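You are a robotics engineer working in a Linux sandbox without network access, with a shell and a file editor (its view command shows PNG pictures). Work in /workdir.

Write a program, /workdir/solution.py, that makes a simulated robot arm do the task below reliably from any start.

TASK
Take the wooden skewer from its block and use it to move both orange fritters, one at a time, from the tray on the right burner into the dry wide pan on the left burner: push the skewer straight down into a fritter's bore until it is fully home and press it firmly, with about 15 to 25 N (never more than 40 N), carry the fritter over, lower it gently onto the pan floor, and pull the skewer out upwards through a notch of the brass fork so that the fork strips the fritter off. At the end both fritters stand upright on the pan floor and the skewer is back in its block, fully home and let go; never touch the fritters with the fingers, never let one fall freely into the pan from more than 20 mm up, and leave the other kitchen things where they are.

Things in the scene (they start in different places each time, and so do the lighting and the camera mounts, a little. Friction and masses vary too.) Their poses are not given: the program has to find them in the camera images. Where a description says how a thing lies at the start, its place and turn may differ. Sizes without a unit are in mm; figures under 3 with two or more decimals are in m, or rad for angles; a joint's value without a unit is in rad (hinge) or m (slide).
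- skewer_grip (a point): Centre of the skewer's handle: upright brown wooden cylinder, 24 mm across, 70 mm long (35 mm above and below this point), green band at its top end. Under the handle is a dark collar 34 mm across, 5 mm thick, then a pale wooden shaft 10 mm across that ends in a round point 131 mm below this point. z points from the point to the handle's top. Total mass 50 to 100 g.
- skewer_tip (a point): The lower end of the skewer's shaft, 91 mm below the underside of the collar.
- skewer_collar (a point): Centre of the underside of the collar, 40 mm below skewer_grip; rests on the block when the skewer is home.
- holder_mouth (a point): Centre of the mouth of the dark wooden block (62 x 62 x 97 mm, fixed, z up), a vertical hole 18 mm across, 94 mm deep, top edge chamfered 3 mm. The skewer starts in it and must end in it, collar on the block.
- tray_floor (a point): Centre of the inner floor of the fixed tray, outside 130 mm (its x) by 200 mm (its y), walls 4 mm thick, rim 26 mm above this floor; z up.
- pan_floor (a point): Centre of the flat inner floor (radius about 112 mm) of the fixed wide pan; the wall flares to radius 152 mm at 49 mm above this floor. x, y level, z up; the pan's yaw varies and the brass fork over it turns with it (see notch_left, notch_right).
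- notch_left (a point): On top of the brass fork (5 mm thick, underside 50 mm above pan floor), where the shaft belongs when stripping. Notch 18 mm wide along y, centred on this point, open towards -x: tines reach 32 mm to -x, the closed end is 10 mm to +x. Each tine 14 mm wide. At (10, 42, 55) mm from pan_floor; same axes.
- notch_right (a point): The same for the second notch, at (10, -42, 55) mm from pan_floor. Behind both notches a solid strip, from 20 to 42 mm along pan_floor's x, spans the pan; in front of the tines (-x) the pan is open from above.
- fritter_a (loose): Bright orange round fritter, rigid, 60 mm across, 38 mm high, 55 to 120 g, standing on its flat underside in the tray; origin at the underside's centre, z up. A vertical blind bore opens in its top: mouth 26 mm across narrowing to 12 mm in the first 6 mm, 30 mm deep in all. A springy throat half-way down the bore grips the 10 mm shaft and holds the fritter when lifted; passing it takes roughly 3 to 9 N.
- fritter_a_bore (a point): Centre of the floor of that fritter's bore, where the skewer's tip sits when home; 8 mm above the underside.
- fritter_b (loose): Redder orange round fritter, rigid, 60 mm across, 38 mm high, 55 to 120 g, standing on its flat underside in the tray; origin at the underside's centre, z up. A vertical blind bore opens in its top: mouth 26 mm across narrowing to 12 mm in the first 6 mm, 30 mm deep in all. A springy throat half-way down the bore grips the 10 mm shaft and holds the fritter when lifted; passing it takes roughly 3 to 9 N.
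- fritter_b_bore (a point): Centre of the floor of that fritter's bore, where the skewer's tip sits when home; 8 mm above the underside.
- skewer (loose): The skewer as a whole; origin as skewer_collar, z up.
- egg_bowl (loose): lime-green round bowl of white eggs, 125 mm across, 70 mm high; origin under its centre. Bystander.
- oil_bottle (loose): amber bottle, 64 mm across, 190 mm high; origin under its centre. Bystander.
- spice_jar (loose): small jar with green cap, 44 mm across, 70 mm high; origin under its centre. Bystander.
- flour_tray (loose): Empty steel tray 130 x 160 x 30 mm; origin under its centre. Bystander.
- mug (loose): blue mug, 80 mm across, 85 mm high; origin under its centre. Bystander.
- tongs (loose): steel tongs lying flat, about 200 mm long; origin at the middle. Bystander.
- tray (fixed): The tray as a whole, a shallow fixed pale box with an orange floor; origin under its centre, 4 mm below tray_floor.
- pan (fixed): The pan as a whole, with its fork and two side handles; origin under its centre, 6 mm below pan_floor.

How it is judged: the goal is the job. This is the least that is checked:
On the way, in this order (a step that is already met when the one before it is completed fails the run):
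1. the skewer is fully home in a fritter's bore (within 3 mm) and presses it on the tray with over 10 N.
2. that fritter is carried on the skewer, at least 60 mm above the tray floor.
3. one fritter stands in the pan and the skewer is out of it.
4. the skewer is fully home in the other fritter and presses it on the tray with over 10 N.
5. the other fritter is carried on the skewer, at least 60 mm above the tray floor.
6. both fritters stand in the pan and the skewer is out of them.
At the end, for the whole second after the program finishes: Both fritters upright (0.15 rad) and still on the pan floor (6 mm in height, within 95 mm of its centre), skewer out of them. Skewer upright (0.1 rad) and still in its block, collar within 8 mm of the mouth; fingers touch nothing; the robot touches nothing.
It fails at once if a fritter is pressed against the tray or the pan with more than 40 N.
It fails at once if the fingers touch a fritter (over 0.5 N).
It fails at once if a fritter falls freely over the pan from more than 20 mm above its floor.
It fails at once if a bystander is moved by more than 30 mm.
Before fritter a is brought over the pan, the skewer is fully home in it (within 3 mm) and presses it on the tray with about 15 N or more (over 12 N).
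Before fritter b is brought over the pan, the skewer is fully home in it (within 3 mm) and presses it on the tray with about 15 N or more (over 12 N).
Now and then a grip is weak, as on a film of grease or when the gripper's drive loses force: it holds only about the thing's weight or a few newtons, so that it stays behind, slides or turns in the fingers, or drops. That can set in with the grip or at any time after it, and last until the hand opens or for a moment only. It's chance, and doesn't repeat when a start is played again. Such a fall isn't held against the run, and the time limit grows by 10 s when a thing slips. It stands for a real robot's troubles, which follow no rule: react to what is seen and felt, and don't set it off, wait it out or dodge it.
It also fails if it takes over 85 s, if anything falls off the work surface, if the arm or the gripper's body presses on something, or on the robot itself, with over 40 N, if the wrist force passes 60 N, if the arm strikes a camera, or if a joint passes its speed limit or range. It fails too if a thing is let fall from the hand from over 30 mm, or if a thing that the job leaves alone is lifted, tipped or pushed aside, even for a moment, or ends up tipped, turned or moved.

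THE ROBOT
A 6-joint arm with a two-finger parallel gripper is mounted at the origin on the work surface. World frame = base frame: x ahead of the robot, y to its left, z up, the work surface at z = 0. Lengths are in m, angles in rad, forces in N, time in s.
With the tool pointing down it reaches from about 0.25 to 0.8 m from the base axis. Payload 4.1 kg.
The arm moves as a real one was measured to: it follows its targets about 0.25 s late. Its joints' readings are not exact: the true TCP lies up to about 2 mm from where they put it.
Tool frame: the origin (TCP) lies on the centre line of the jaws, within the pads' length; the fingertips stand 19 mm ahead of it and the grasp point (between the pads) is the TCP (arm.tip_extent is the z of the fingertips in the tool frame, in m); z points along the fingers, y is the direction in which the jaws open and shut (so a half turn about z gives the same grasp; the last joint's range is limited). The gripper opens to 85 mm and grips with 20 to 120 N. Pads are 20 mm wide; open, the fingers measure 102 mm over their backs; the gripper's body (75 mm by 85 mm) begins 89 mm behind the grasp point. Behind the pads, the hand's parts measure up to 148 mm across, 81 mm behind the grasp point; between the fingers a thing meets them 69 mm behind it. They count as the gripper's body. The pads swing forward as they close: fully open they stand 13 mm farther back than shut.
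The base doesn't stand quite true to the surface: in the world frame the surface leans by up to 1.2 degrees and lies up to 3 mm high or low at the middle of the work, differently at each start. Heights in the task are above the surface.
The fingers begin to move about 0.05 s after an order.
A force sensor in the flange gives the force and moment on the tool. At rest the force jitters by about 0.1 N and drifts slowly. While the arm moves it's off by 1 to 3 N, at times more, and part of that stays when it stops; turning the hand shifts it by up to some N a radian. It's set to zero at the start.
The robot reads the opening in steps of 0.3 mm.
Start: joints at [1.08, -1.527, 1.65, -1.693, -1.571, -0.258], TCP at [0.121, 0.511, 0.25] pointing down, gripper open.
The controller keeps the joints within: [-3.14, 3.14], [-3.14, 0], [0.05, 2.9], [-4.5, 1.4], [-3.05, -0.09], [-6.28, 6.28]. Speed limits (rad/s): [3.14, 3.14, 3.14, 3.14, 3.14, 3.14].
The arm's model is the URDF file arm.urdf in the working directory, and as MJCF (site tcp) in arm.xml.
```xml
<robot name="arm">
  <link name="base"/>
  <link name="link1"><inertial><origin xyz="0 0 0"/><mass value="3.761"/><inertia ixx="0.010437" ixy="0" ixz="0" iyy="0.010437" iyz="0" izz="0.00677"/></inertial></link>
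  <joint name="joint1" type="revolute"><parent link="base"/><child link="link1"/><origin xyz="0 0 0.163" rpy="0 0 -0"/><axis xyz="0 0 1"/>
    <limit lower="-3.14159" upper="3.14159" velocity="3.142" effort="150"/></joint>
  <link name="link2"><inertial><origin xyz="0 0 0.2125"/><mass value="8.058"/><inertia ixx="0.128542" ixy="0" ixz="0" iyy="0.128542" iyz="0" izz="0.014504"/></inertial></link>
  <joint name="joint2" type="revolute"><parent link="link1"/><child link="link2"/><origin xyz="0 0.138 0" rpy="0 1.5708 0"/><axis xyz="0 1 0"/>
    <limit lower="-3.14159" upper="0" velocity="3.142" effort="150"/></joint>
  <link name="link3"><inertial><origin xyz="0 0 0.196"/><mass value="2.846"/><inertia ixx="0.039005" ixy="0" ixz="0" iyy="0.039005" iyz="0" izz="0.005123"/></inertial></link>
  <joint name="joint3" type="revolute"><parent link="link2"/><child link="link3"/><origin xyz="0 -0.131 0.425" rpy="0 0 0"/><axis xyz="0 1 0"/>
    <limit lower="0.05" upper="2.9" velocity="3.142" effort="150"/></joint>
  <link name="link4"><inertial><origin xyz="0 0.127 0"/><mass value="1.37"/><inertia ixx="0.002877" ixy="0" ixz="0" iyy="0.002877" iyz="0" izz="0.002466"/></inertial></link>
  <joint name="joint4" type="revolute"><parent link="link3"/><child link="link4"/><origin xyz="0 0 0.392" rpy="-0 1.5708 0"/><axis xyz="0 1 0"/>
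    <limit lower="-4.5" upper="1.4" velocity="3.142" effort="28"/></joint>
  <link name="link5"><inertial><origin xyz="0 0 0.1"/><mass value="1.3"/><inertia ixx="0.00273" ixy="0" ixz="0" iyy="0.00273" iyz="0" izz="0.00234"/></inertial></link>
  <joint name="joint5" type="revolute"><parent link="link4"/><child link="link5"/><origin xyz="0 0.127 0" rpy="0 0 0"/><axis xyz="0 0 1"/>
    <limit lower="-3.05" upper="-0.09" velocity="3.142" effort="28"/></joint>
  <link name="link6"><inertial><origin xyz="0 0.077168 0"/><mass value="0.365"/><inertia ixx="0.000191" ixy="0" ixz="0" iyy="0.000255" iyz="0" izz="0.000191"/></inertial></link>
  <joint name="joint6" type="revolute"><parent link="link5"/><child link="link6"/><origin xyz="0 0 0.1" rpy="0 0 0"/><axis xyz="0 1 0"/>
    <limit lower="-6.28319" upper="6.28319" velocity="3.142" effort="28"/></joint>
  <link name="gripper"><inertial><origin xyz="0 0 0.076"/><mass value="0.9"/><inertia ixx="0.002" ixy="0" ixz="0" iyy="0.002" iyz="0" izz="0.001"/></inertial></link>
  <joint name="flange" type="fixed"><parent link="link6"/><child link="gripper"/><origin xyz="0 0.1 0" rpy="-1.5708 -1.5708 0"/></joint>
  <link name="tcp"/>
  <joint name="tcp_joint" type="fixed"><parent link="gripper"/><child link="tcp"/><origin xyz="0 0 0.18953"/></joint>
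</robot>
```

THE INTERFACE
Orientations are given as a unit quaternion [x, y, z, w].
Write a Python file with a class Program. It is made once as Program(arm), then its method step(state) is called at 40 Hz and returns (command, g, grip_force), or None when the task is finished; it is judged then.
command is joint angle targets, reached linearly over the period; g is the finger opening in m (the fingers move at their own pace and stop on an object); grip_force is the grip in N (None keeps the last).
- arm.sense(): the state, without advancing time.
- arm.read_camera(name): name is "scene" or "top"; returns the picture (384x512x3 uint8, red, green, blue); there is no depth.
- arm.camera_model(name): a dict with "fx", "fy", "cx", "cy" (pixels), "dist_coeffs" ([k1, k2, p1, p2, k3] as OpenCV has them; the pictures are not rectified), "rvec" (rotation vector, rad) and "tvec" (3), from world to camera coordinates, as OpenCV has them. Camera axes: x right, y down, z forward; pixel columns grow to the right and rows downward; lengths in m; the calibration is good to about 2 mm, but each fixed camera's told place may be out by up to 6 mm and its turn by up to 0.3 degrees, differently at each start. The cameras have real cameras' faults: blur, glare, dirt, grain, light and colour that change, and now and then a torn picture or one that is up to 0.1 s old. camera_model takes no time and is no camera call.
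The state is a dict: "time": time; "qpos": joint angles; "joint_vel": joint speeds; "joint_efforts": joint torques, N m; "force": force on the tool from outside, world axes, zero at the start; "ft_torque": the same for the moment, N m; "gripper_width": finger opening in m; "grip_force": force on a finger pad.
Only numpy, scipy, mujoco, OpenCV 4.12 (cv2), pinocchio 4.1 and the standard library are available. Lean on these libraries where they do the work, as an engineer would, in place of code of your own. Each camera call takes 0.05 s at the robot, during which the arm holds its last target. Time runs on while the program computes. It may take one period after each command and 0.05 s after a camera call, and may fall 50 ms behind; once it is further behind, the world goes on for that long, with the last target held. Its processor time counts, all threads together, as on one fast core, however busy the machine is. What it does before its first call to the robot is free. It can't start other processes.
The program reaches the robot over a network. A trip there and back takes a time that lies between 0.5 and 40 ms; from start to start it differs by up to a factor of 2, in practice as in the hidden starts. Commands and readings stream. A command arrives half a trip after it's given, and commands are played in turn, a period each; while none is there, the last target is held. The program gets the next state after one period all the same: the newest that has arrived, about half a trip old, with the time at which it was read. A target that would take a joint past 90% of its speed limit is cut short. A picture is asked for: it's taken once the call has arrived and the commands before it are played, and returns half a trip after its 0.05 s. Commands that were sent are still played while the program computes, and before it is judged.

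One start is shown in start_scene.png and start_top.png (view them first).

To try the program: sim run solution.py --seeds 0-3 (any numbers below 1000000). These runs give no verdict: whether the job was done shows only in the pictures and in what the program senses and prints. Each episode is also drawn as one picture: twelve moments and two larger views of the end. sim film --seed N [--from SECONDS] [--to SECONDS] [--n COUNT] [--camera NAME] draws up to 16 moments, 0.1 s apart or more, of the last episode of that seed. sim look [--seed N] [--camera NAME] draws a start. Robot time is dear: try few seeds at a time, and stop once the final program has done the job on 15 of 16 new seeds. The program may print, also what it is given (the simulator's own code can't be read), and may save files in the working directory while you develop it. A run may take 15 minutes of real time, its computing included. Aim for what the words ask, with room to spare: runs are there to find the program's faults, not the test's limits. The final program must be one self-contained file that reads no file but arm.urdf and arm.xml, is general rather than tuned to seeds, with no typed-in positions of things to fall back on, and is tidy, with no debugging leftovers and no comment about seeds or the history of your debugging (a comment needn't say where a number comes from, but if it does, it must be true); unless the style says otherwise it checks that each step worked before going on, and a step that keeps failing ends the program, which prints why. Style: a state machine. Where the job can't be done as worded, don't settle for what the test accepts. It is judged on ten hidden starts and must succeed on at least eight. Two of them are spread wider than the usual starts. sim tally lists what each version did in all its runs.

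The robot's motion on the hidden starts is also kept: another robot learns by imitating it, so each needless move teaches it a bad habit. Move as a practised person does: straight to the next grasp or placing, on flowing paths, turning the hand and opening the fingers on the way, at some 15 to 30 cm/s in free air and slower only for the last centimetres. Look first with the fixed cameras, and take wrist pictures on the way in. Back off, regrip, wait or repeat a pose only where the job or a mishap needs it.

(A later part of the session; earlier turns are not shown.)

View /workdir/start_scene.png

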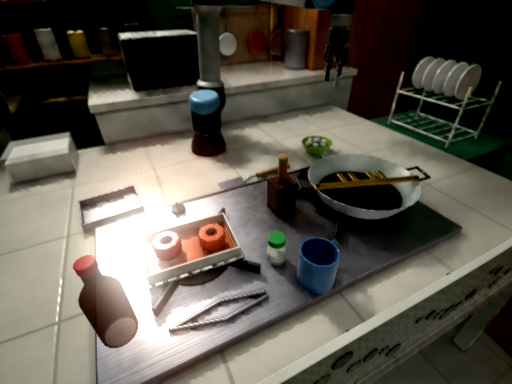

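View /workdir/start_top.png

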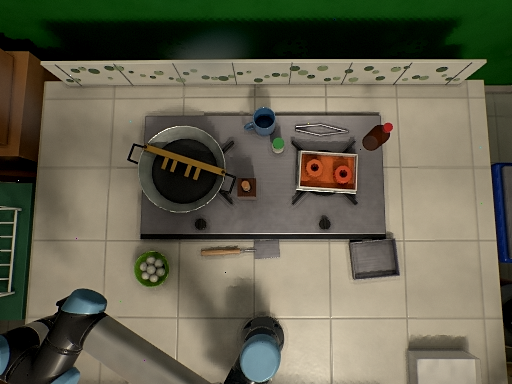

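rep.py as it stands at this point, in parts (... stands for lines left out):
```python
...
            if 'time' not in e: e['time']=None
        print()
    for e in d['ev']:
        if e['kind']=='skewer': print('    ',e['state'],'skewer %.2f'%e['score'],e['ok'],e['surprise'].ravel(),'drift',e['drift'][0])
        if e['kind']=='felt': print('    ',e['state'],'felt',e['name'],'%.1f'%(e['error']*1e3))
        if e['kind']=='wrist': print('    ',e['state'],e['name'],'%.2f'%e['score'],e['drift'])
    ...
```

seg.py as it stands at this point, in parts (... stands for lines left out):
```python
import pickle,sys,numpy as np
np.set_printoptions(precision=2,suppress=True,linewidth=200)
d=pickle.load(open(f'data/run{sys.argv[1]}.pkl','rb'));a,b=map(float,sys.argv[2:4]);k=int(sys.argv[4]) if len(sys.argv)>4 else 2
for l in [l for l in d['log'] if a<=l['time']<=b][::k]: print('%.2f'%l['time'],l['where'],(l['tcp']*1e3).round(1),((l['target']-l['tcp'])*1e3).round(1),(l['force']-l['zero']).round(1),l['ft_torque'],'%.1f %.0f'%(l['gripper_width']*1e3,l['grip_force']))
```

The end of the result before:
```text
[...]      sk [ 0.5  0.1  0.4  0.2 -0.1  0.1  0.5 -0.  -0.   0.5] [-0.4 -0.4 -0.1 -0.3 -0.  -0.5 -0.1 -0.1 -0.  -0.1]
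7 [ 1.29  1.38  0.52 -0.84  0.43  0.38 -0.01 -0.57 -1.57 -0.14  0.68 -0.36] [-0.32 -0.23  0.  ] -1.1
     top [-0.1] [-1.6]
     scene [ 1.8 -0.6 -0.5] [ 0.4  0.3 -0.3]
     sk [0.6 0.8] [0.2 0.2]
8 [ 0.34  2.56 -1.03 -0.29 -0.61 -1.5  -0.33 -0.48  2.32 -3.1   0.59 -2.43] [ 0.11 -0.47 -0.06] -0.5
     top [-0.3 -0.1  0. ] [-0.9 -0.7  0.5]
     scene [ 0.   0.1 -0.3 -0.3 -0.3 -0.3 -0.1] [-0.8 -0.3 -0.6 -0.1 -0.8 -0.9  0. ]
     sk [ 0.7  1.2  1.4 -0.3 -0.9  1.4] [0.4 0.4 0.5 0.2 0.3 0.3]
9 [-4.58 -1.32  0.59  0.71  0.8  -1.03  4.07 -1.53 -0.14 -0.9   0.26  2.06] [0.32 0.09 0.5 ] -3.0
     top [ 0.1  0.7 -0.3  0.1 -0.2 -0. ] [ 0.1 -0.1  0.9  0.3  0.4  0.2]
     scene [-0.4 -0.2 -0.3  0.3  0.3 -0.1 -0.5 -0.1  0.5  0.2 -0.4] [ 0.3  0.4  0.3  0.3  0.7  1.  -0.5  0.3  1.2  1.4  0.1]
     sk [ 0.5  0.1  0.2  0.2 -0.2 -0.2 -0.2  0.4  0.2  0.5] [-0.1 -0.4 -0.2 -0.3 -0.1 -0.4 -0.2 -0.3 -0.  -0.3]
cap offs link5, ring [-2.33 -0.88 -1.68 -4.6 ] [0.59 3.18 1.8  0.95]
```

```bash
cd /workdir; cat > sl.py <<'E'
import pickle,sys
from solution import *
np.set_printoptions(precision=2,suppress=True,linewidth=220)
S=np.arange(-.06,.0601,.002);prof=[];M=[]
for s in sys.argv[1:]:
    d=pickle.load(open(f'data/run{s}.pkl','rb'));c=Camera(d['cam']['scene']);row=[]
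    for e in d['ev']:
        if e['kind']!='skewer':continue
        c.correction=e['correction'];P=Picture(c,[d['frames'][e['frame']]['img']])
        col,ax=skewer_in_hand(e['held'],e['pose']);col=col-e['surprise'][0,1]*0
        front=ax[:,0]*.8-ax[:,1]*.6
        hs=np.arange(-.1,.09,.002);pts=col+np.outer(hs,ax[:,2])+np.where(hs>0,.012,.005)[:,None]*np.array([1,-.1,0])
        w=(c.project(pts)+e['surprise'][0]).astype('f4')[None];k=cv2.remap(P.image,w,None,1)[0];prof.append(np.c_[(k[:,0]-k[:,1])/(k.sum(1)+40),(k[:,1]-k[:,2])/(k.sum(1)+40),k.sum(1)/300])
        sh=loaded_shape if e['loaded'] else bare_shape
        o=c.outline(sh,col,ax);dv=(c.project(col-.001*ax[:,2])-c.project(col))*1e3
        sc=np.max([P.fit(o,np.outer(S,dv)+[u,0]) for u in(-2,-1,0,1)],0)
        near=np.abs(S+.002)<=.006;far=np.abs(S+.002)>=.009
        row.append('%.2f/%+.2f@%d'%(sc[near].max(),sc[near].max()-sc[far].max(),S[far][sc[far].argmax()]*1e3))
    print(s,*row)
prof=np.array(prof)
for i in range(35,len(hs)): print(round(hs[i]*1e3),np.percentile(prof[:,i],[5,50,95],axis=0).T.ravel())
E
python sl.py 0 1 2 3 4 5 6 7 8 9
```

```text
0 2.32/+0.21@-25 2.35/+0.53@-25 2.10/+0.42@8 1.50/+0.15@8 1.90/+0.15@-25 1.84/+0.26@10 1.62/+0.22@8 2.09/+0.30@8 2.14/+0.20@-31 2.75/+0.57@8
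1 2.05/+0.18@-19 2.21/+0.41@-19 1.92/+0.28@-11 2.19/+0.45@8 2.27/+0.33@-19 2.39/+0.43@-11
2 2.31/+0.31@8 2.22/+0.52@-55 2.12/+0.37@-11 2.19/+0.46@-11 2.18/+0.33@-21 2.46/+0.64@-55 2.19/+0.34@8 2.26/+0.35@-11 2.16/+0.32@-21 2.50/+0.33@-19
3 2.05/+0.25@-13 2.00/+0.26@-60 2.03/+0.39@-11 2.00/+0.36@8 2.08/+0.35@-19 2.14/+0.38@-55 1.88/+0.33@8 2.01/+0.21@-11 2.17/+0.25@-17 2.34/+0.50@-11
4 2.17/+0.31@8 2.09/+0.21@-29 2.07/+0.02@8 2.37/+0.41@8 2.38/+0.39@-23 1.92/+0.14@-23 1.89/+0.20@8 2.25/+0.39@8 2.29/+0.42@-23 2.58/+0.61@8
5 2.01/+0.29@-25 2.34/+0.49@-53 2.28/+0.50@-11 2.41/+0.44@8 2.36/+0.30@-27 2.46/+0.47@8 2.15/+0.14@8 2.43/+0.33@8 2.28/+0.32@-23 2.51/+0.34@-19
6 1.64/+0.18@-19 2.46/+0.31@-11 1.75/+0.32@-11 2.24/+0.36@8 2.21/+0.33@-23 2.21/+0.46@8 1.89/+0.21@-11 1.93/+0.28@-11 1.99/+0.30@-53 1.51/+0.15@-27
7 2.16/+0.51@-13 2.25/+0.55@-11
8 2.08/+0.22@-51 2.40/+0.48@-11 2.15/+0.26@-11 2.00/+0.41@-11 2.04/+0.30@-11 2.39/+0.51@8
9 2.70/+0.26@-23 2.54/+0.50@-21 2.29/+0.29@8 2.61/+0.41@8 2.31/+0.25@-23 2.26/+0.27@10 2.00/+0.40@-19 2.00/+0.20@-29 2.03/+0.20@-23 2.94/+0.53@8
-30 [-0.    0.05  0.13  0.01  0.08  0.19  0.57  1.18  1.89]
-28 [0.   0.05 0.14 0.01 0.08 0.21 0.58 1.16 1.95]
-26 [-0.    0.05  0.14  0.01  0.08  0.21  0.55  1.15  1.89]
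-24 [-0.    0.05  0.14  0.01  0.08  0.21  0.55  1.14  1.89]
-22 [-0.    0.05  0.14  0.    0.08  0.21  0.52  1.09  1.89]
-20 [-0.    0.05  0.13  0.    0.08  0.19  0.51  1.04  1.89]
-18 [-0.    0.04  0.14  0.    0.08  0.19  0.45  0.98  1.89]
-16 [-0.    0.05  0.14  0.01  0.08  0.21  0.4   0.9   1.86]
-14 [-0.01  0.05  0.15  0.    0.08  0.21  0.32  0.84  1.8 ]
-12 [-0.01  0.05  0.16 -0.    0.08  0.19  0.22  0.72  1.76]
-10 [-0.01  0.05  0.18 -0.    0.07  0.18  0.16  0.59  1.65]
-8 [-0.01  0.06  0.21 -0.    0.06  0.2   0.1   0.48  1.37]
-6 [-0.01  0.04  0.26 -0.01  0.06  0.16  0.04  0.4   1.18]
-4 [-0.    0.07  0.31 -0.01  0.06  0.15  0.02  0.25  1.06]
-2 [-0.    0.12  0.35 -0.    0.07  0.17  0.02  0.18  0.96]
0 [-0.01  0.06  0.28 -0.02  0.05  0.15  0.02  0.32  1.13]
2 [-0.    0.1   0.31 -0.01  0.07  0.16  0.02  0.23  0.98]
4 [0.   0.15 0.32 0.   0.09 0.17 0.05 0.25 0.9 ]
6 [0.03 0.16 0.34 0.01 0.11 0.19 0.08 0.32 0.9 ]
8 [0.03 0.16 0.32 0.01 0.13 0.22 0.16 0.4  0.8 ]
10 [0.04 0.16 0.29 0.02 0.13 0.23 0.2  0.44 0.86]
12 [0.05 0.16 0.33 0.03 0.13 0.23 0.19 0.47 0.94]
14 [0.05 0.15 0.3  0.03 0.13 0.23 0.19 0.48 0.98]
16 [0.05 0.15 0.29 0.03 0.13 0.24 0.24 0.49 1.03]
18 [0.05 0.15 0.29 0.02 0.13 0.24 0.23 0.5  1.04]
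20 [0.04 0.16 0.3  0.03 0.13 0.23 0.22 0.47 0.99]
22 [0.05 0.16 0.31 0.02 0.14 0.22 0.21 0.46 0.95]
24 [0.05 0.17 0.33 0.02 0.14 0.21 0.19 0.45 0.93]
26 [0.06 0.17 0.33 0.02 0.15 0.23 0.18 0.45 0.88]
28 [0.06 0.17 0.3  0.02 0.15 0.24 0.22 0.45 0.87]
30 [0.06 0.18 0.31 0.02 0.15 0.24 0.19 0.42 0.82]
32 [0.06 0.19 0.29 0.02 0.15 0.24 0.17 0.4  0.79]
34 [0.05 0.18 0.32 0.03 0.15 0.23 0.16 0.41 0.78]
36 [0.05 0.18 0.3  0.03 0.15 0.24 0.17 0.41 0.8 ]
38 [0.06 0.18 0.3  0.02 0.14 0.24 0.16 0.41 0.82]
40 [0.07 0.17 0.31 0.03 0.15 0.24 0.17 0.41 0.77]
42 [0.07 0.19 0.32 0.02 0.15 0.23 0.17 0.4  0.75]
44 [0.07 0.19 0.33 0.02 0.14 0.23 0.16 0.41 0.75]
46 [0.06 0.19 0.33 0.03 0.15 0.23 0.14 0.41 0.75]
48 [0.06 0.19 0.32 0.04 0.14 0.21 0.16 0.4  0.75]
50 [0.07 0.19 0.34 0.03 0.14 0.22 0.14 0.39 0.77]
52 [0.07 0.19 0.34 0.02 0.14 0.22 0.14 0.39 0.76]
54 [0.07 0.18 0.34 0.03 0.15 0.22 0.14 0.4  0.77]
56 [0.06 0.17 0.32 0.03 0.14 0.23 0.1  0.38 0.74]
58 [0.04 0.14 0.29 0.04 0.16 0.24 0.14 0.35 0.75]
60 [0.01 0.09 0.23 0.05 0.18 0.27 0.16 0.37 0.81]
62 [-0.04  0.03  0.19  0.06  0.21  0.32  0.14  0.4   0.81]
64 [-0.09 -0.02  0.12  0.06  0.22  0.35  0.14  0.4   0.82]
66 [-0.16 -0.05  0.06  0.06  0.23  0.36  0.18  0.44  0.87]
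68 [-0.15 -0.04  0.05  0.07  0.21  0.36  0.22  0.49  1.  ]
70 [-0.11  0.    0.08  0.06  0.18  0.32  0.3   0.56  1.12]
72 [-0.07  0.03  0.14  0.04  0.15  0.28  0.27  0.6   1.32]
74 [-0.03  0.06  0.21  0.03  0.12  0.25  0.21  0.64  1.64]
76 [-0.01  0.07  0.21  0.01  0.11  0.25  0.15  0.65  1.82]
78 [0.   0.08 0.27 0.01 0.08 0.22 0.08 0.67 2.04]
80 [-0.01  0.07  0.24  0.    0.07  0.21  0.05  0.62  2.29]
82 [-0.02  0.05  0.24 -0.01  0.05  0.19  0.02  0.63  2.51]
84 [-0.03  0.02  0.2  -0.03  0.04  0.17  0.02  0.78  2.72]
86 [-0.04  0.    0.16 -0.03  0.03  0.14  0.07  0.89  2.92]
88 [-0.04 -0.    0.14 -0.04  0.02  0.13  0.05  0.97  2.96]
```

```bash
cd /workdir; cat > sl2.py <<'E'
import pickle,sys
from solution import *
np.set_printoptions(precision=2,suppress=True,linewidth=220)
for s in sys.argv[1:]:
    d=pickle.load(open(f'data/run{s}.pkl','rb'));c=Camera(d['cam']['scene']);row=[];m=d['log'][-1]['mean'];sl=d['slots']
    E=[e for e in d['ev'] if e['kind']=='skewer']
    for i,e in enumerate(E):
        c.correction=e['correction'];P=Picture(c,[d['frames'][e['frame']]['img']])
        col,ax=skewer_in_hand(e['held'],e['pose']);tip=col-.091*UP
        side=unit(np.cross(UP,c.mount()[0]-tip))
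        r=min(np.median(P.redness(tip+np.array([side*k*a+UP*h for a in(.013,.02) for h in(0,.008,.016)]))) for k in(-1,1))
        t='%s%.2f'%('L' if e['loaded'] else 'b',r)
        if i in(2,6): t+='(%.1f/%.1f)'%(P.locate(fritter_shape,tip+.03*UP,grid(2,4,1))[1],P.locate(fritter_shape,m[sl[FRITTERS[i//4]]],grid(2,2,1))[1])
        if i in(4,8): t+='*'
        row.append(t)
    f=[f for f in d['frames'] if f['name']=='top'][-1];c=Camera(d['cam']['top']);c.correction=m[sl['top']];P=Picture(c,[f['img']])
    print(s,*row,f['state'],[round(float(np.percentile(P.redness(np.reshape(arc(m[sl['pan']]+d['pan']@[.009,y,.038],.022,8),(-1,3))),75)),2) for y in(.042,-.042)])
E
python sl2.py 0 1 2 3 4 5 6 7 8 9
```

```text
0 b0.07 b-0.04 L0.26(2.0/1.1) L0.20 b0.00* b0.10 L0.32(1.8/1.0) L0.28 b-0.00* b-0.01 stow [0.25, 0.09]
1 b0.00 b-0.02 L0.19(1.8/0.8) L0.21 b0.02* b-0.02 set_down [-0.0, -0.01]
2 b0.17 b-0.02 L0.28(2.1/1.0) L0.33 b0.03* b-0.01 L0.33(2.1/1.2) L0.38 b-0.04* b-0.28 stow [0.17, 0.18]
3 b0.14 b-0.02 L0.18(2.0/1.2) L0.27 b0.01* b-0.01 L0.26(1.8/1.1) L0.31 b-0.02* b-0.01 stow [0.14, 0.17]
4 b0.02 b-0.05 L0.08(2.3/1.1) L0.29 b-0.05* b-0.03 L0.13(2.0/1.0) L0.35 b-0.04* b-0.04 reach_skewer [0.1, 0.09]
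5 b0.11 b0.16 L0.28(2.4/1.2) L0.33 b-0.04* b-0.01 L0.40(2.0/1.5) L0.40 b-0.03* b-0.04 stow [0.13, 0.13]
6 b-0.00 b0.10 L0.08(1.7/1.1) L0.24 b-0.03* b-0.04 L0.14(1.8/1.0) L0.34 b-0.03* b-0.03 stow [0.29, 0.3]
7 b0.23 b-0.03 reach_skewer [0.09, 0.1]
8 b0.17 b0.05 L0.27(2.1/1.1) L0.32 b-0.03* b-0.03 set_down [0.01, 0.01]
9 b0.13 b-0.02 L0.31(2.2/1.3) L0.41 b0.01* b0.04 L0.37(1.9/1.1) L0.49 b-0.00* b-0.03 stow [0.13, 0.14]
```

```bash
cd /workdir; python - <<'E'
s=open('solution.py').read()
def rep(a,b):
    global s
    assert s.count(a)==1,a
    s=s.replace(a,b)
def between(a,b,new):
    global s
    i=s.index(a);j=s.index(b,i) if b else len(s)
    s=s[:i]+new+s[j:]
rep('''# The wrist's blue cap and silver ring: radius, and distance behind the TCP.
CAP_RADIUS, CAP_BEHIND = 0.038, 0.330
RING_RADIUS, RING_BEHIND = 0.037, (0.203, 0.243)
''','''# The wrist as the cameras see it: its blue cap (centre in link5's frame) and its silver ring (behind the TCP).
CAP_RADIUS, CAP_CENTRE = 0.038, np.array([-0.0023, -0.0413, 0.0985])
RING_RADIUS, RING_BEHIND = 0.037, (0.1985, 0.2385)
''')
rep("HANDLE_RADIUS, HANDLE_TOP = 0.012, 0.075","HANDLE_RADIUS, HANDLE_TOP, GREEN_BAND = 0.012, 0.075, 0.067")
rep("CLEARANCE = 0.030                       # of the load over the block and the fork","""LEVER = 0.30                            # from the force sensor to the skewer's shaft
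CLEARANCE = 0.045                       # of the load over the block and the fork
FRONT_X = TINE_END_X - FRITTER_RADIUS - 0.010  # where in the pan a fritter comes down, clear of the tines""")
rep('''def cap_shape''','''def standing_shape(eye):
    """Handle and collar, clear of the fingers. Origin at the collar."""
    return ([stroke + HANDLE_TOP * UP for stroke in handle_shape(eye)]
            + arc(0 * UP, COLLAR_RADIUS, 4, bearing(eye), np.pi / 2))


def cap_shape''')
between("    def redness(self","class PlanView",'''    def redness(self, pixels):
        """How far red exceeds green at these pixels."""
        where = pixels.reshape(1, -1, 2).astype(np.float32)
        colours = cv2.remap(self.image, where, None, cv2.INTER_LINEAR)[0]
        return ((colours[:, 0] - colours[:, 1]) / (colours.sum(axis=1) + 40)).reshape(pixels.shape[:-1])

    def fit_skewer(self, shape, collar, axes, shifts):
        """For each shift, the outline's fit, and how much the handle looks brown with a green band."""
        facing = unit(np.cross(axes[:, 2], np.cross(self.camera.mount()[0] - collar, axes[:, 2])))
        heights = [0.025, 0.035, 0.045, 0.055, GREEN_BAND - 0.001, GREEN_BAND + 0.001]
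        pixels = self.camera.project(collar + HANDLE_RADIUS * facing + np.outer(heights, axes[:, 2]))
        redness = np.clip(self.redness(pixels + shifts[:, None]), -0.08, 0.15)
        colour = redness[:, :4].mean(axis=1) - redness[:, 4:].mean(axis=1)
        return self.fit(self.camera.outline(shape, collar, axes), shifts), colour


''')
rep('''"""The fritters' mouths, the pan floor, the block's mouth and the handle's top; None if one is in doubt."""''','''"""The fritters' mouths, the pan floor and the block's mouth; None if one of them is in doubt."""''')
between("    for block in blocks:","    fritters.sort",'''
    def likeness(block):
        """To a block with a handle standing on it."""
        fit_from_side([block], scene, heights, sideways)
        block.fit_from_above(6)
        shift = block.pixels["scene"] - scene.camera.project(block.point)
        edges, colour = scene.fit_skewer(standing_shape, block.point, np.eye(3), shift + grid(1, 1, 1))
        return sum(block.scores.values()) + np.max(edges + COLOUR_WEIGHT * colour)

    block = max(blocks, key=likeness)
''')
rep("pan=pan, block=block, handle=block.handle)","pan=pan, block=block)")
rep("MAX_TRIES = 4\n","COLOUR_WEIGHT = 2.0                     # of the handle's colours against the skewer's edges\nMAX_TRIES = 4\n")
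rep("held is the collar's x and z in the tool frame and the skewer's tilt","held is the collar's place in the tool frame and the skewer's tilt")
rep("rotation @ [held[0], 0, held[1]], rotation @ rotation_by([0, held[2], 0])","rotation @ held[:3], rotation @ rotation_by([0, held[3], 0])")
rep('''    def inverse(self''','''    def wrist_marks(self, joints):
        """The centres of the cap and of the ring's upper edge, by the camera that sees each."""
        position, rotation = self.forward(joints)
        link = self.data.body("link5")
        return {"top": link.xpos + link.xmat.reshape(3, 3) @ CAP_CENTRE,
                "scene": position - RING_BEHIND[1] * rotation[:, 2]}

    def inverse(self''')
between("class Hand:",None,'''class Hand:
    """The hand's readings and its moves. A move is a generator that yields once in each period."""

    def __init__(self, state):
        self.kinematics = Kinematics()
        self.joints = np.array(state["qpos"])
        self.target, self.target_rotation = self.kinematics.forward(self.joints)
        self.velocity = np.zeros(3)
        self.opening = state["gripper_width"]
        self.holding = False
        self.weak = False  # the grip has faltered since the fingers closed
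        self.history = deque(maxlen=40)
        self.zero = np.zeros(6)
        self.read(state)

    def read(self, state):
        self.state = state
        self.pose = self.kinematics.forward(state["qpos"])
        self.history.append(state)

    def command(self):
        self.joints = self.kinematics.inverse(self.target + LEAD * self.velocity, self.target_rotation, self.joints)
        return self.joints, self.opening, GRIP_FORCE

    def joints_at(self, time):
        times, angles = zip(*((s["time"], s["qpos"]) for s in self.history))
        return [np.interp(time, times, angle) for angle in np.transpose(angles)]

    def pose_at(self, time):
        return self.kinematics.forward(self.joints_at(time))

    def wrench(self, samples):
        return np.mean([np.r_[s["force"], s["ft_torque"]] for s in list(self.history)[-samples:]], axis=0)

    def tare(self):
        self.zero = self.wrench(6)

    @property
    def force(self):
        """On the skewer. The level parts come from the moment, which is the steadier reading."""
        _, _, up, about_x, about_y, _ = self.wrench(2) - self.zero
        return np.array([-about_y / LEVER, about_x / LEVER, up])

    def advance(self, point):
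        self.velocity += 0.6 * ((point - self.target) / PERIOD - self.velocity)
        self.target = point
        yield
        if self.holding:
            self.weak |= self.state["grip_force"] < 0.6 * GRIP_FORCE
            if self.state["gripper_width"] < HANDLE_RADIUS:
                self.holding = False
                raise SkewerLost

    def halt(self):
        """Stop where the hand is now, or as near as its speed allows."""
        self.target, self.velocity = self.pose[0].copy(), np.zeros(3)

    def stay(self, seconds):
        for _ in range(round(seconds / PERIOD)):
            yield from self.advance(self.target)

    def move(self, legs, end_speed=0.0, rounding=0.05, rotation=None, limit=15.0, give=False):
        """Follow the legs (TCP point, speed). Stops and returns False if the force passes the limit.

        With give, the hand yields to pushes from the side.
        """
        heading = legs[0][0] - self.target
        speed = max(0.0, self.velocity @ heading / (np.linalg.norm(heading) + 1e-9))
        points = timed_path(self.target, legs, speed, end_speed, rounding)
        first = self.target_rotation
        swing = Rotation.from_matrix((first if rotation is None else rotation) @ first.T).as_rotvec()
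        aside = np.zeros(3)
        for point, share in zip(points, np.linspace(0, 1, len(points) + 1)[1:]):
            self.target_rotation = rotation_by(swing * np.sin(min(1, 1.25 * share) * np.pi / 2) ** 2) @ first
            if give:
                push = self.force[:2]
                aside[:2] += 0.0015 * PERIOD * np.clip(push - np.clip(push, -0.8, 0.8), -5, 5)
            yield from self.advance(point + aside)
            if np.linalg.norm(self.force) > limit:
                self.halt()
                return False
        return True

    def touch(self, reach):
        """Creep down until something is felt. False if nothing is, within reach."""
        floor = self.target[2] - reach
        while self.force[2] < 2.5:
            if self.target[2] < floor:
                return False
            yield from self.advance(self.target - 0.007 * PERIOD * UP)
        self.halt()
        return True

    def press(self, reach):
        """Push down with the pressing force for a moment. False if it is not met within reach."""
        floor, firm = self.target[2] - reach, 0.0
        while firm < 0.2:
            if self.target[2] < floor:
                return False
            lacking = PRESS_FORCE - self.force[2]
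            firm = firm + PERIOD if lacking < 2.0 else 0.0
            yield from self.advance(self.target - 0.00035 * lacking * PERIOD * UP)
        return True

    def close(self):
        """Close the fingers; True if they then firmly hold something as thick as the handle."""
        firm = False
        for _ in range(40):
            self.opening = max(0.0, self.opening - (0.15 if self.opening > 0.032 else 0.07) * PERIOD)
            yield from self.advance(self.target)
            firm = self.state["grip_force"] > 0.8 * GRIP_FORCE
            if firm:
                break
        self.opening, self.weak = 0.0, False
        self.holding = firm and abs(self.state["gripper_width"] - 2 * HANDLE_RADIUS) < 0.006
        return self.holding

    def open(self, width=0.04):
        """Open the fingers and wait until they are this far apart."""
        self.holding, self.opening = False, OPENING
        for _ in range(30):
            yield from self.advance(self.target)
            if self.state["gripper_width"] > width:
                break


# ---------------------------------------------------------------- the job

class Program:
    """The state machine. Each state is a generator method that returns the next state.

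    survey > reach > grasp > draw > twice (approach > spear > press > lift > carry > set_down > strip)
    > approach > stow > release. After a slip the skewer is stood on the nearest support and taken anew (regrip).
    """

    def __init__(self, arm):
        self.arm = arm
        self.cameras = {name: Camera(arm.camera_model(name)) for name in ("top", "scene")}
        points = dict.fromkeys(FRITTERS + ("pan", "block", "handle", "tip"), 3)
        self.belief = Belief({"top": 6, "scene": 6, "held": 4, **points})
        for name, camera in self.cameras.items():
            self.belief.reset(name, 0, [0.0035] * 3 + [0.0025] * 3)
            camera.correction = self.belief[name]  # a view, so that it follows the filter
        self.hand = None
        self.pan_axes = None
        self.first_picture = None  # from the scene camera
        self.picture = None        # its latest one
        self.served = 0            # fritters in the pan
        self.loaded = False        # a fritter is on the skewer
        self.support = "block"     # where the skewer last stood: "block", "tray" or "pan"
        self.tries = Counter()
        self.machine = self.run()

    def step(self, state):
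        self.hand = self.hand or Hand(state)
        self.hand.read(state)
        return self.hand.command() if next(self.machine, "end") != "end" else None

    def run(self):
        state = self.survey
        try:
            while state:
                try:
                    state = yield from state()
                except SkewerLost:
                    state = self.again(self.regrip, "the skewer slipped out of the fingers")
            print("Done: both fritters are in the pan and the skewer is in its block.")
        except Failure as failure:
            print(f"Stopped: {failure}.")
            self.hand.halt()
            yield

    def again(self, state, trouble):
        """Go to a state that mends a trouble, unless that trouble keeps coming back."""
        self.tries[trouble, self.served] += 1
        if self.tries[trouble, self.served] >= MAX_TRIES:
            raise Failure(f"{trouble}, {MAX_TRIES} times over")
        print(f"At {self.hand.state['time']:.1f} s {trouble}.")
        return state

    def debug(self, *a, **k):
        pass

    # ---- places

    @property
    def finished(self):
        return self.served == len(FRITTERS)

    @property
    def fritter(self):
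        return FRITTERS[self.served]

    def in_pan(self, x, height):
        """A point in line with the notch that is used for the present fritter."""
        return self.belief["pan"] + self.pan_axes @ [x, NOTCH_Y * (1 - 2 * self.served), height]

    def travel_height(self):
        """Of the tip."""
        return max(self.belief["block"][2], self.belief["pan"][2] + FORK_TOP) + CLEARANCE + BORE_FLOOR * self.loaded

    def grip_point(self):
        handle, tip = self.belief["handle"], self.belief["tip"]
        return handle + (HANDLE_TOP - GRIP_HEIGHT) * unit(tip - handle)

    def tip(self):
        """Where the tip of the held skewer is being sent."""
        return skewer_point(self.belief["held"], (self.hand.target, self.hand.target_rotation), -SHAFT_LENGTH)

    def move_tip(self, legs, **options):
        """Move the tip along the legs, with the hand turned against any marked tilt of the skewer."""
        held = self.belief["held"]
        rotation = HAND_DOWN @ rotation_by([0, -held[3] if abs(held[3]) > 0.04 else 0, 0])
        offset = skewer_point(held, (np.zeros(3), rotation), -SHAFT_LENGTH)
        return self.hand.move([(point - offset, speed) for point, speed in legs], rotation=rotation, **options)

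    def travel(self, gate, end_speed):
        """Take the tip up, over and down to the gate in one sweep."""
        start, height = self.tip(), self.travel_height()
        legs = [(gate, 0.12)]
        if np.linalg.norm((gate - start)[:2]) > 0.015:
            legs = [(at_height(start, max(height, start[2])), 0.2), (at_height(gate, height), TRAVEL_SPEED)] + legs
        self.hand.tare()
        return self.move_tip(legs, end_speed=end_speed, rounding=0.04)

    # ---- looking and feeling

    def snap(self, name, count=1, **options):
        """A picture, and the time that its last frame shows."""
        frames = [self.arm.read_camera(name) for _ in range(count)]
        self.hand.read(self.arm.sense())
        return Picture(self.cameras[name], frames, **options), self.hand.state["time"] - 0.055

    def sight_wrist(self, name):
        """Correct a camera's mount from where it sees the wrist."""
        camera = self.cameras[name]
        for _ in range(2):
            picture, time = self.snap(name, blue_edges=name == "top")
            point, earlier = (self.hand.kinematics.wrist_marks(self.hand.joints_at(t))[name]
                              for t in (time, time - 0.03))
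            pixel, score = picture.locate(cap_shape if name == "top" else ring_shape, point, grid(7, 7, 1))
            drift = camera.project(point) - camera.project(earlier)
            self.debug("wrist", name=name, time=time, point=point, pixel=pixel, score=score, drift=drift)
            if score > 0.75 and self.belief.observe([name], lambda c: camera.project(point, c), pixel, 0.6, drift, 4):
                return

    def match_held(self, tilts):
        """Take a scene picture and search it for the held skewer, over all slides and these turns.

        Returns the hand's pose, the best fitting pose in the fingers and the further shift in pixels.
        """
        self.picture, time = self.snap("scene")
        camera, pose, held = self.cameras["scene"], self.hand.pose_at(time), self.belief["held"]
        shape = loaded_shape if self.loaded else bare_shape
        slides = np.arange(0.016, 0.096, 0.002) - held[2]
        best = None
        for tilt in tilts:
            turned = held + [tilt * held[2], 0, 0, tilt]
            collar, axes = skewer_in_hand(turned, pose)
            along = camera.project(collar - np.outer(slides, axes[:, 2])) - camera.project(collar)
            shifts = (along[:, None] + grid(2, 0, 1)).reshape(-1, 2)
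            edges, colour = self.picture.fit_skewer(shape, collar, axes, shifts)
            moved = np.repeat(np.abs(slides), 5) > 0.005
            scores = edges + COLOUR_WEIGHT * colour - 0.1 * moved - 1.5 * abs(tilt)
            k = np.argmax(scores)
            if best is None or scores[k] > best[0]:
                best = scores[k], turned + slides[k // 5] * np.array([np.sin(turned[3]), 0, 1, 0]), k % 5 - 2.0
        _, found, sideways = best
        outline = camera.outline(shape, *skewer_in_hand(found, pose))
        _, shift, score = self.picture.best([outline], np.array([[sideways, 0]]))
        self.debug("skewer", time=time, pose=pose, held=held.copy(), found=found, loaded=self.loaded, score=score, shift=shift, outline=outline + shift, correction=camera.correction.copy())
        return pose, found, shift

    def grip_holds(self):
        """Glance at the skewer in passing. If it is where it was in the fingers, refine its place sideways.

        A second picture settles a doubt, as one may be old or torn.
        """
        camera = self.cameras["scene"]
        for _ in range(2):
            pose, found, shift = self.match_held([0])
            if abs(found[2] - self.belief["held"][2]) > 0.008:
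                continue
            collar, middle = camera.project(skewer_point(found, pose, np.array([0, -0.04])))
            across = unit((middle - collar)[::-1] * [1, -1])
            seen_at = lambda c, h: across @ camera.project(skewer_point(h, pose, -0.04), c)
            if self.belief.observe(["scene", "held"], seen_at, across @ (middle + shift), 0.7, gate=3):
                return True
        return False

    def remeasure(self):
        """Stop, and find out how the skewer now sits in the fingers."""
        self.hand.target = (self.hand.target + self.hand.pose[0]) / 2
        yield from self.hand.stay(0.3)
        _, found, _ = self.match_held([0, -0.06, 0.06, -0.12, 0.12, -0.2, 0.2])
        if np.any(np.abs(found - self.belief["held"])[2:] > [0.005, 0.03]):
            self.belief.reset("held", found, [0.002, 0.001, 0.002, 0.02])
            self.hand.weak = True

    def fritter_on_tip(self):
        """Whether the latest picture, taken over the pan, shows orange on both sides of the tip."""
        tip = skewer_point(self.belief["held"], self.hand.pose_at(self.hand.state["time"] - 0.055), -SHAFT_LENGTH)
        camera = self.cameras["scene"]
        side = unit(np.cross(UP, camera.mount()[0] - tip))
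        points = [[tip + s * r * side + h * UP for r in (0.013, 0.02) for h in (0, 0.008, 0.016)] for s in (-1, 1)]
        return np.median(self.picture.redness(camera.project(points)), axis=1).min() > 0.08

    def fritter_at_notch(self):
        """Whether the latest picture shows orange under the notch, where the first one showed none."""
        points = [arc(self.in_pan(NOTCH_X, h), 0.024, 6) for h in np.linspace(0.004, FRITTER_HEIGHT, 5)]
        pixels = self.cameras["scene"].project(points)
        share = np.mean(self.picture.redness(pixels) - self.first_picture.redness(pixels) > 0.05)
        self.debug("note", text=f"at notch {share:.2f}")
        return share > 0.1

    def sight_fritter(self):
        """Find the present fritter in the tray again, after it may have been pushed."""
        picture, _ = self.snap("scene", 2)
        pixel, _ = picture.locate(fritter_shape, self.belief[self.fritter], grid(5, 4, 1))
        self.belief.loosen(self.fritter, [0.003, 0.003, 0])
        self.belief.observe([self.fritter, "scene"], picture.camera.project, pixel, 0.7)

    def sight_standing(self):
        """Find the skewer where it last stood. False if it is not there."""
        if self.support == "block":
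            seat, lean, rise = self.belief["block"] - SHAFT_LENGTH * UP, 0.003, 0.001
        elif self.support == "tray":
            seat, lean, rise = self.belief[self.fritter] - BORE_DEPTH * UP, 0.005, 0.002
        else:
            seat, lean, rise = self.in_pan(NOTCH_X, BORE_FLOOR), 0.005, 0.008
        picture, _ = self.snap("scene", 2)
        collar, shifts = seat + SHAFT_LENGTH * UP, grid(7, 8, 0.5)
        edges, colour = picture.fit_skewer(standing_shape, collar, np.eye(3), shifts)
        k = np.argmax(edges + COLOUR_WEIGHT * colour)
        self.debug("note", text=f"standing {edges[k]:.2f} {colour[k]:.2f} {shifts[k]}")
        self.stand_skewer(seat, lean, rise)
        grip_at = lambda handle, c: picture.camera.project(handle - 0.03 * UP, c)
        pixel = picture.camera.project(collar + (HANDLE_TOP - 0.03) * UP) + shifts[k]
        return (edges[k] > 1.2 and colour[k] > 0.03
                and self.belief.observe(["handle", "scene"], grip_at, pixel, [0.6, 1.0], gate=4.5))

    def stand_skewer(self, seat, lean, rise):
        """Believe the skewer to stand with its tip at the seat, give or take a lean and a rise."""
        self.belief.reset("tip", seat, [0.0015, 0.0015, rise])
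        self.belief.reset("handle", seat, 0.5)
        self.belief.observe(["handle", "tip"], np.subtract, (HANDLE_TOP + SHAFT_LENGTH) * UP, [lean, lean, 0.0003])

    def felt_at(self, name, height):
        """The tip should now rest this far above the named point. Returns how much higher it is."""
        pose = self.hand.pose
        tip_height = lambda p, h: skewer_point(h, pose, -SHAFT_LENGTH)[2] - p[2]
        excess = tip_height(self.belief[name], self.belief["held"]) - height
        self.debug("felt", name=name, error=excess)
        if abs(excess) < 0.007:
            self.belief.loosen(name, [0, 0, 0.002])
            self.belief.observe([name, "held"], tip_height, height, 0.001)
        return excess

    def follow_push(self, name):
        """The rim of an opening pushes the tip towards its middle: look for the opening further that way."""
        push = self.hand.force * [1, 1, 0]
        if np.linalg.norm(push) > 1.0:
            self.belief[name][:] += 0.003 * unit(push)

    # ---- states

    def survey(self):
        """Find the things in both cameras' pictures."""
        top, self.first_picture = self.snap("top", 3)[0], self.snap("scene", 3)[0]
        marks = find_landmarks(top, self.first_picture)
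        yield
        if marks is None:
            return self.again(self.survey, "the fritters, the fork and the block were not all found")
        belief = self.belief
        for name, mark in marks.items():
            belief.reset(name, mark.point, 0.05)
        belief.observe(FRITTERS, lambda a, b: (a - b)[2], 0, 0.001)
        for name, mark in marks.items():
            for view, sigma in (("top", 0.3), ("scene", 0.5)):
                if not belief.observe([name, view], self.cameras[view].project, mark.pixels[view], sigma, gate=5):
                    return self.again(self.survey, f"the cameras disagreed about the {name}")
        self.pan_axes = turn(marks["pan"].yaw)
        return self.reach

    def reach(self):
        """Bring the open hand over the handle, and check both cameras against the wrist."""
        hand, grip = self.hand, self.belief["block"] + GRIP_HEIGHT * UP
        hand.opening = OPENING
        legs = [(grip + 0.105 * UP, TRAVEL_SPEED), (grip + 0.04 * UP, 0.15)]
        if not (yield from hand.move(legs, end_speed=0.04, rotation=HAND_DOWN, rounding=0.055)):
            raise Failure("the hand met something on its way to the skewer")
        self.sight_wrist("top")
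        self.sight_wrist("scene")
        self.stand_skewer(self.belief["block"] - SHAFT_LENGTH * UP, 0.002, 0.001)
        return self.grasp

    def grasp(self):
        """Close on the handle of the standing skewer."""
        hand, belief, grip = self.hand, self.belief, self.grip_point()
        hand.tare()
        legs = [(grip + 0.06 * UP, 0.2)] if np.linalg.norm((grip - hand.target)[:2]) > 0.015 else []
        if not (yield from hand.move(legs + [(grip, 0.1)], rotation=HAND_DOWN, rounding=0.015, limit=10)):
            yield from hand.move([(hand.target + 0.02 * UP, 0.1)], limit=np.inf)
            return self.again(self.regrip, "the fingers ran into something at the handle")
        if not (yield from hand.close()):
            return self.again(self.regrip, "the fingers did not get a firm hold of the handle")
        pose, ends = hand.pose, np.array([HANDLE_TOP, -SHAFT_LENGTH])
        misfit = lambda h, top, tip: ((skewer_point(h, pose, ends) - [top, tip]) @ pose[1])[:, [0, 2]]
        belief.reset("held", [0, 0, GRIP_HEIGHT, 0], [0.02, 0.001, 0.02, 0.2])
        belief.observe(["held", "handle", "tip"], misfit, np.zeros(4), 0.0005)
        return {"block": self.draw, "tray": self.press, "pan": self.strip}[self.support]

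    def draw(self):
        """Lift the skewer out of the block."""
        clear = at_height(self.tip(), self.belief["block"][2] + 0.008)
        free = yield from self.move_tip([(clear, 0.2)], end_speed=0.16, limit=25)
        if not (free and self.grip_holds()):
            yield from self.remeasure()
        if self.hand.weak or not free:
            return self.again(self.stow, "the skewer did not come cleanly out of the block")
        return self.approach

    def approach(self):
        """Take the bare skewer over the next bore; or over the block, at the end or for a new grip."""
        to_block = self.finished or self.hand.weak
        arrived = yield from self.travel(self.belief["block" if to_block else self.fritter] + 0.022 * UP, 0.04)
        if not (arrived and self.grip_holds()):
            yield from self.remeasure()
        if not arrived:
            yield from self.move_tip([(self.tip() + 0.03 * UP, 0.1)], limit=np.inf)
            return self.again(self.approach, "the skewer met something on its way")
        return self.stow if to_block else self.spear

    def enter(self, name):
        """Feed the tip slowly into the mouth of a bore or of the block. If it is stopped, lift it off again."""
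        mouth = self.belief[name]
        if self.tip()[2] < mouth[2] - 0.003 and np.linalg.norm((self.tip() - mouth)[:2]) < 0.008:
            return True
        above = at_height(mouth, np.clip(self.tip()[2], mouth[2] + 0.008, mouth[2] + 0.012))
        yield from self.move_tip([(above, 0.05), (mouth + 0.004 * UP, 0.025)], end_speed=0.022, rounding=0.003)
        self.hand.tare()
        if (yield from self.move_tip([(mouth - 0.008 * UP, 0.022)], end_speed=0.022, limit=12, give=True)):
            return True
        self.follow_push(name)
        yield from self.move_tip([(self.tip() + 0.025 * UP, 0.08)], limit=np.inf)
        yield from self.remeasure()
        return False

    def spear(self):
        """Run the tip down the bore."""
        if not (yield from self.enter(self.fritter)):
            self.sight_fritter()
            return self.again(self.spear, "the tip missed the bore")
        self.support = "tray"
        nearly_home = at_height(self.tip(), self.belief[self.fritter][2] - BORE_DEPTH + 0.002)
        yield from self.move_tip([(nearly_home, 0.022)], end_speed=0.007, limit=13, give=True)
        return self.press

    def press(self):
        """Press the skewer home."""
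        pressed = yield from self.hand.press(0.04)
        excess = self.felt_at(self.fritter, -BORE_DEPTH)
        if excess > 0.018 and not self.hand.weak:
            yield from self.move_tip([(self.tip() + 0.025 * UP, 0.08)], limit=np.inf)
            yield from self.remeasure()
            self.sight_fritter()
            return self.again(self.spear, "the tip stopped short of the bore's floor")
        if not pressed or abs(excess) > 0.007 or self.hand.weak:
            return self.again(self.regrip, "the skewer was not firm in the fingers for pressing")
        self.loaded = True
        return self.lift

    def lift(self):
        """Lift the fritter out of the tray, and see that it comes along."""
        start = self.tip()
        free = yield from self.move_tip([(start + 0.07 * UP, 0.2)], end_speed=0.16, limit=30)
        if not (free and self.grip_holds()):
            yield from self.remeasure()
        if self.hand.weak:
            seat = at_height(start, self.belief[self.fritter][2] - BORE_DEPTH)
            yield from self.move_tip([(seat + 0.015 * UP, 0.12), (seat + 0.003 * UP, 0.025)], end_speed=0.007,
                                     rounding=0.003, limit=np.inf if self.hand.force[2] > 8 else 8)
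            return self.again(self.press, "the grip gave way in lifting the fritter")
        lifted = skewer_point(self.belief["held"], self.hand.pose, BORE_DEPTH - SHAFT_LENGTH)
        in_tray, on_skewer = (self.picture.locate(fritter_shape, mouth, grid(2, reach, 1))[1]
                              for mouth, reach in ((self.belief[self.fritter], 2), (lifted, 7)))
        self.debug("note", text=f"in tray {in_tray:.2f} on skewer {on_skewer:.2f}")
        if in_tray > on_skewer + 0.2:
            self.loaded = False
            self.sight_fritter()
            return self.again(self.approach, "the fritter stayed in the tray")
        return self.carry

    def carry(self):
        """Take the fritter over to the open side of the pan."""
        arrived = yield from self.travel(self.in_pan(FRONT_X, FORK_TOP + BORE_FLOOR), 0.06)
        if not (arrived and self.grip_holds()):
            yield from self.remeasure()
        if not arrived:
            yield from self.move_tip([(self.tip() + 0.03 * UP, 0.1)], limit=np.inf)
            return self.again(self.carry, "the fritter met something on its way")
        if not self.fritter_on_tip():
            raise Failure("the fritter came off the skewer on the way")
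        return self.set_down

    def set_down(self):
        """Lower the fritter, slide it under the fork just off the floor, and stand it there."""
        hand, skim = self.hand, BORE_FLOOR + 0.0055
        hand.tare()
        legs = [(self.in_pan(FRONT_X, skim + 0.012), 0.09), (self.in_pan(FRONT_X, skim), 0.03),
                (self.in_pan(TINE_END_X - 0.010, skim), 0.07), (self.in_pan(TINE_END_X + 0.005, skim), 0.035),
                (self.in_pan(NOTCH_X - 0.001, skim - 0.0025), 0.06)]
        if self.tip()[2] < legs[0][0][2]:
            del legs[0]
        if not (yield from self.move_tip(legs, rounding=0.008, limit=8)):
            if ((self.tip() - self.in_pan(0, 0)) @ self.pan_axes)[0] < 0:
                return self.again(self.back_out, "the fritter was stopped on its way under the fork")
        hand.tare()
        touched = yield from hand.touch(0.012)
        self.support = "pan"
        if not touched or abs(self.felt_at("pan", BORE_FLOOR)) > 0.007 or hand.weak:
            return self.again(self.regrip, "the skewer was not firm in the fingers for stripping")
        return self.strip

    def back_out(self):
        """Learn from what stopped the fritter, and draw it back a little."""
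        push = self.hand.force @ self.pan_axes
        x, _, height = (self.tip() - self.in_pan(0, 0)) @ self.pan_axes
        pan = self.belief["pan"]
        if push[2] > 0.7 * np.linalg.norm(push):  # the floor, or from above the tines
            pan += (height - BORE_FLOOR) * UP if height < 0.04 else -0.005 * self.pan_axes[:, 0]
        elif x < TINE_END_X - 0.015 or push[2] < -3:  # the fritter's top met the tines
            pan -= 0.004 * UP
        else:  # the shaft met a tine
            pan += 0.004 * np.sign(push[1]) * self.pan_axes[:, 1]
        back = self.in_pan(max(FRONT_X, x - 0.015), max(BORE_FLOOR + 0.0055, height * (height > 0.04) + 0.01))
        yield from self.move_tip([(back, 0.06)], limit=np.inf)
        yield from self.remeasure()
        return self.set_down

    def strip(self):
        """Pull the skewer up through the notch, and see that the fritter stays behind."""
        start, floor = self.tip(), self.belief["pan"][2]
        legs = [(at_height(start, floor + h), speed) for h, speed in ((0.042, 0.045), (0.075, 0.16))
                if floor + h > start[2]] or [(start, 0.1)]
        self.loaded = False
        if not (yield from self.move_tip(legs, end_speed=0.16, limit=30)):
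            raise Failure("the skewer stuck under the fork")
        if not self.grip_holds():
            yield from self.remeasure()
            if self.tip()[2] < floor + FORK_TOP:
                return self.again(self.strip, "the skewer slid in the fingers in stripping")
        if not self.fritter_at_notch() and self.fritter_on_tip():
            self.loaded = True
            return self.again(self.carry, "the fork did not strip the fritter")
        self.served += 1
        return self.approach

    def stow(self):
        """Put the skewer into the block."""
        hand = self.hand
        if not (yield from self.enter("block")):
            return self.again(self.stow, "the tip missed the block's hole")
        self.support = "block"
        seat = at_height(self.tip(), self.belief["block"][2] - SHAFT_LENGTH)
        legs = [(seat + 0.014 * UP, 0.11), (seat + 0.002 * UP, 0.03)]
        if (yield from self.move_tip(legs, end_speed=0.007, limit=12, give=True)):
            hand.tare()
            yield from hand.touch(0.02)
        if self.felt_at("block", -SHAFT_LENGTH) > 0.015:
            yield from self.move_tip([(self.tip() + 0.01 * UP, 0.05)], limit=np.inf, give=True)
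            yield from self.remeasure()
            return self.again(self.stow, "the skewer did not go home in the block")
        return self.release if self.finished else self.regrip

    def release(self):
        """Let go, lift the hand clear and see that the skewer stands in the block."""
        yield from self.hand.open()
        yield from self.hand.move([(self.hand.target + 0.085 * UP, 0.2)], limit=30)
        if not self.sight_standing():
            raise Failure("the skewer is not seen in its block at the end")

    def regrip(self):
        """Open the hand and find the skewer where it stands, to take it anew."""
        self.hand.target = (self.hand.target + self.hand.pose[0]) / 2
        yield from self.hand.open(OPENING - 0.005)
        if self.sight_standing():
            return self.release if self.finished and self.support == "block" else self.grasp
        yield from self.hand.stay(0.3)
        return self.again(self.regrip, "the skewer was not found standing")
''')
open('solution.py','w').write(s)
E
python - <<'E'
import re
s=open('/workdir/rep.py').read()
s=s.replace("""e['ok'],e['surprise'].ravel(),'drift',e['drift'][0])""","""(e['found']-e['held'])*1e3,e['shift'])
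        if e['kind']=='note': print('    ',e['state'],e['text'])""").replace("l['force']-l['zero']","l['force']-l['zero'][:3]")
open('/workdir/rep.py','w').write(s)
E
sed -i "s/l\['force'\]-l\['zero'\]/l['force']-l['zero'][:3]/" seg.py
cat > brief.py <<'E'
import pickle,sys,numpy as np
for s in sys.argv[1:]:
    d=pickle.load(open(f'data/run{s}.pkl','rb'));L=d['log'];E=d['ev']
    def side(w): return max([np.hypot(*(l['ft_torque']-l['zero'][3:])[:2])/.3 for l in L if l['where']==w and l['opening']==0] or [0])
    def fz(w): return max([l['force'][2]-l['zero'][2] for l in L if l['where']==w] or [0])
    print(s,'side spear %.1f set %.1f stow %.1f | Fz spear %.1f strip %.1f stow %.1f'%(side('spear'),side('set_down'),side('stow'),fz('spear'),fz('strip'),fz('stow')),'| felt',*['%.1f'%(e['error']*1e3) for e in E if e['kind']=='felt'])
    print('   slide',*['%d'%round((e['found']-e['held'])[2]*1e3) for e in E if e['kind']=='skewer'],'| u',*['%.1f'%e['shift'][0] for e in E if e['kind']=='skewer'],'| wrist',*['%.1f'%e['score'] for e in E if e['kind']=='wrist'])
    print('   ',*[e['text']+';' for e in E if e['kind']=='note'])
E
python -c "
from solution import *
K=Kinematics();q=[0.2,-1.4,1.6,-1.77,-1.5708,0];p,r=K.forward(q);print((K.wrist_marks(q)['top']-p))"
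sed -i 's/| grep -v .*; mv/| grep -v -e "^1 run" -e "printed:" -e drawn; mv/' go.sh
./go.sh 1 1; ./go.sh 8 8;./go.sh 10 13; python brief.py 1 8 10 11 12 13
```

```text
[-0.00166684  0.00201084  0.33083109]
seed 1: ran (40.93 s, 0.63 s of it while the program computed)
  peaks (forces smoothed over 0.04 s; joint_speed as a share of its limit): {'wrist_N': 18.71, 'joint_speed': 0.22}
    At 5.8 s the skewer did not come cleanly out of the block.
    Done: both fritters are in the pan and the skewer is in its block.
seed 8: ran (37.32 s, 0.72 s of it while the program computed)
  peaks (forces smoothed over 0.04 s; joint_speed as a share of its limit): {'wrist_N': 18.84, 'joint_speed': 0.22}
    Done: both fritters are in the pan and the skewer is in its block.
seed 10: ran (36.71 s, 0.65 s of it while the program computed)
  peaks (forces smoothed over 0.04 s; joint_speed as a share of its limit): {'wrist_N': 19.07, 'joint_speed': 0.23}
    Stopped: the skewer is not seen in its block at the end.
seed 11: ran (36.57 s, 0.72 s of it while the program computed)
  peaks (forces smoothed over 0.04 s; joint_speed as a share of its limit): {'wrist_N': 19.23, 'joint_speed': 0.21}
    Done: both fritters are in the pan and the skewer is in its block.
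seed 12: ran (36.84 s, 0.45 s of it while the program computed)
  peaks (forces smoothed over 0.04 s; joint_speed as a share of its limit): {'wrist_N': 18.98, 'joint_speed': 0.23}
    Done: both fritters are in the pan and the skewer is in its block.
seed 13: ran (36.96 s, 0.78 s of it while the program computed)
  peaks (forces smoothed over 0.04 s; joint_speed as a share of its limit): {'wrist_N': 25.57, 'joint_speed': 0.24}
    Done: both fritters are in the pan and the skewer is in its block.
1 side spear 3.3 set 0.5 stow 0.4 | Fz spear 4.5 strip 6.8 stow 2.4 | felt -0.2 -0.7 -4.4 0.7 -0.7 0.3
   slide -4 -2 -2 -4 -2 -2 0 -2 -2 -4 -4 | u -1.0 -0.6 -0.2 -0.4 -0.2 0.2 0.0 0.0 -0.2 0.0 0.0 | wrist 1.1 2.0
    standing 2.37 0.16 [0.  0.5]; in tray 0.91 on skewer 1.79; at notch 0.40; in tray 0.88 on skewer 1.79; at notch 0.50; standing 2.09 0.07 [0.  0.5];
8 side spear 5.3 set 1.0 stow 0.3 | Fz spear 9.9 strip 7.0 stow 1.9 | felt -3.8 -0.8 -1.2 -0.0 1.4
   slide -8 -12 -4 3 -1 -3 -5 -7 -3 -3 -9 -5 | u -0.4 -0.8 -1.0 0.0 1.4 1.4 -0.4 -0.4 -0.2 0.4 0.2 -0.4 | wrist 1.4 2.7
    in tray 1.62 on skewer 2.24; at notch 0.68; in tray 1.23 on skewer 1.81; at notch 0.96; standing 1.77 0.19 [ 0. -1.];
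10 side spear 2.9 set 0.4 stow 0.4 | Fz spear 4.2 strip 6.8 stow 2.2 | felt 1.1 -2.8 0.0 -0.5 0.7
   slide -2 -2 -2 0 -2 -2 -2 0 -2 -2 | u -0.6 0.4 -0.2 -0.2 0.0 0.2 -0.2 -0.2 1.4 -0.8 | wrist 1.3 2.2
    in tray 1.07 on skewer 2.17; at notch 0.68; in tray 0.99 on skewer 1.81; at notch 0.62; standing 2.09 -0.02 [0.  4.5];
11 side spear 1.2 set 0.4 stow 0.4 | Fz spear 2.6 strip 6.2 stow 1.8 | felt -2.5 -2.0 -0.2 0.1 1.4
   slide -4 -4 -4 -4 -3 -1 -1 -3 -3 -1 | u -1.0 -0.8 -0.2 0.2 0.0 -0.4 -0.2 -0.4 -0.6 -0.2 | wrist 1.0 2.6
    in tray 1.35 on skewer 2.40; at notch 0.76; in tray 1.34 on skewer 2.19; at notch 0.76; standing 2.04 0.15 [0. 0.];
12 side spear 1.2 set 0.8 stow 0.2 | Fz spear 3.6 strip 7.0 stow 2.0 | felt -2.8 -1.6 -0.4 0.3 1.7
   slide -4 -4 -4 -2 -1 -3 -3 -1 -1 -1 | u -0.4 -0.2 -0.4 0.8 0.4 0.4 0.0 0.0 -0.2 0.0 | wrist 1.3 2.4
    in tray 1.14 on skewer 1.76; at notch 0.99; in tray 1.31 on skewer 1.62; at notch 1.00; standing 2.24 0.14 [ 0.  -0.5];
13 side spear 1.8 set 0.5 stow 0.3 | Fz spear 3.8 strip 6.8 stow 2.1 | felt -4.7 -0.9 -1.1 -0.3 3.4
   slide -4 -4 -1 -1 -1 -1 -1 1 -1 -1 | u -0.6 0.0 -0.4 0.2 0.4 0.2 0.4 0.0 0.4 -0.6 | wrist 1.3 2.2
    in tray 1.34 on skewer 1.97; at notch 0.98; in tray 1.48 on skewer 1.93; at notch 0.80; standing 2.34 0.13 [0.  0.5];
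```

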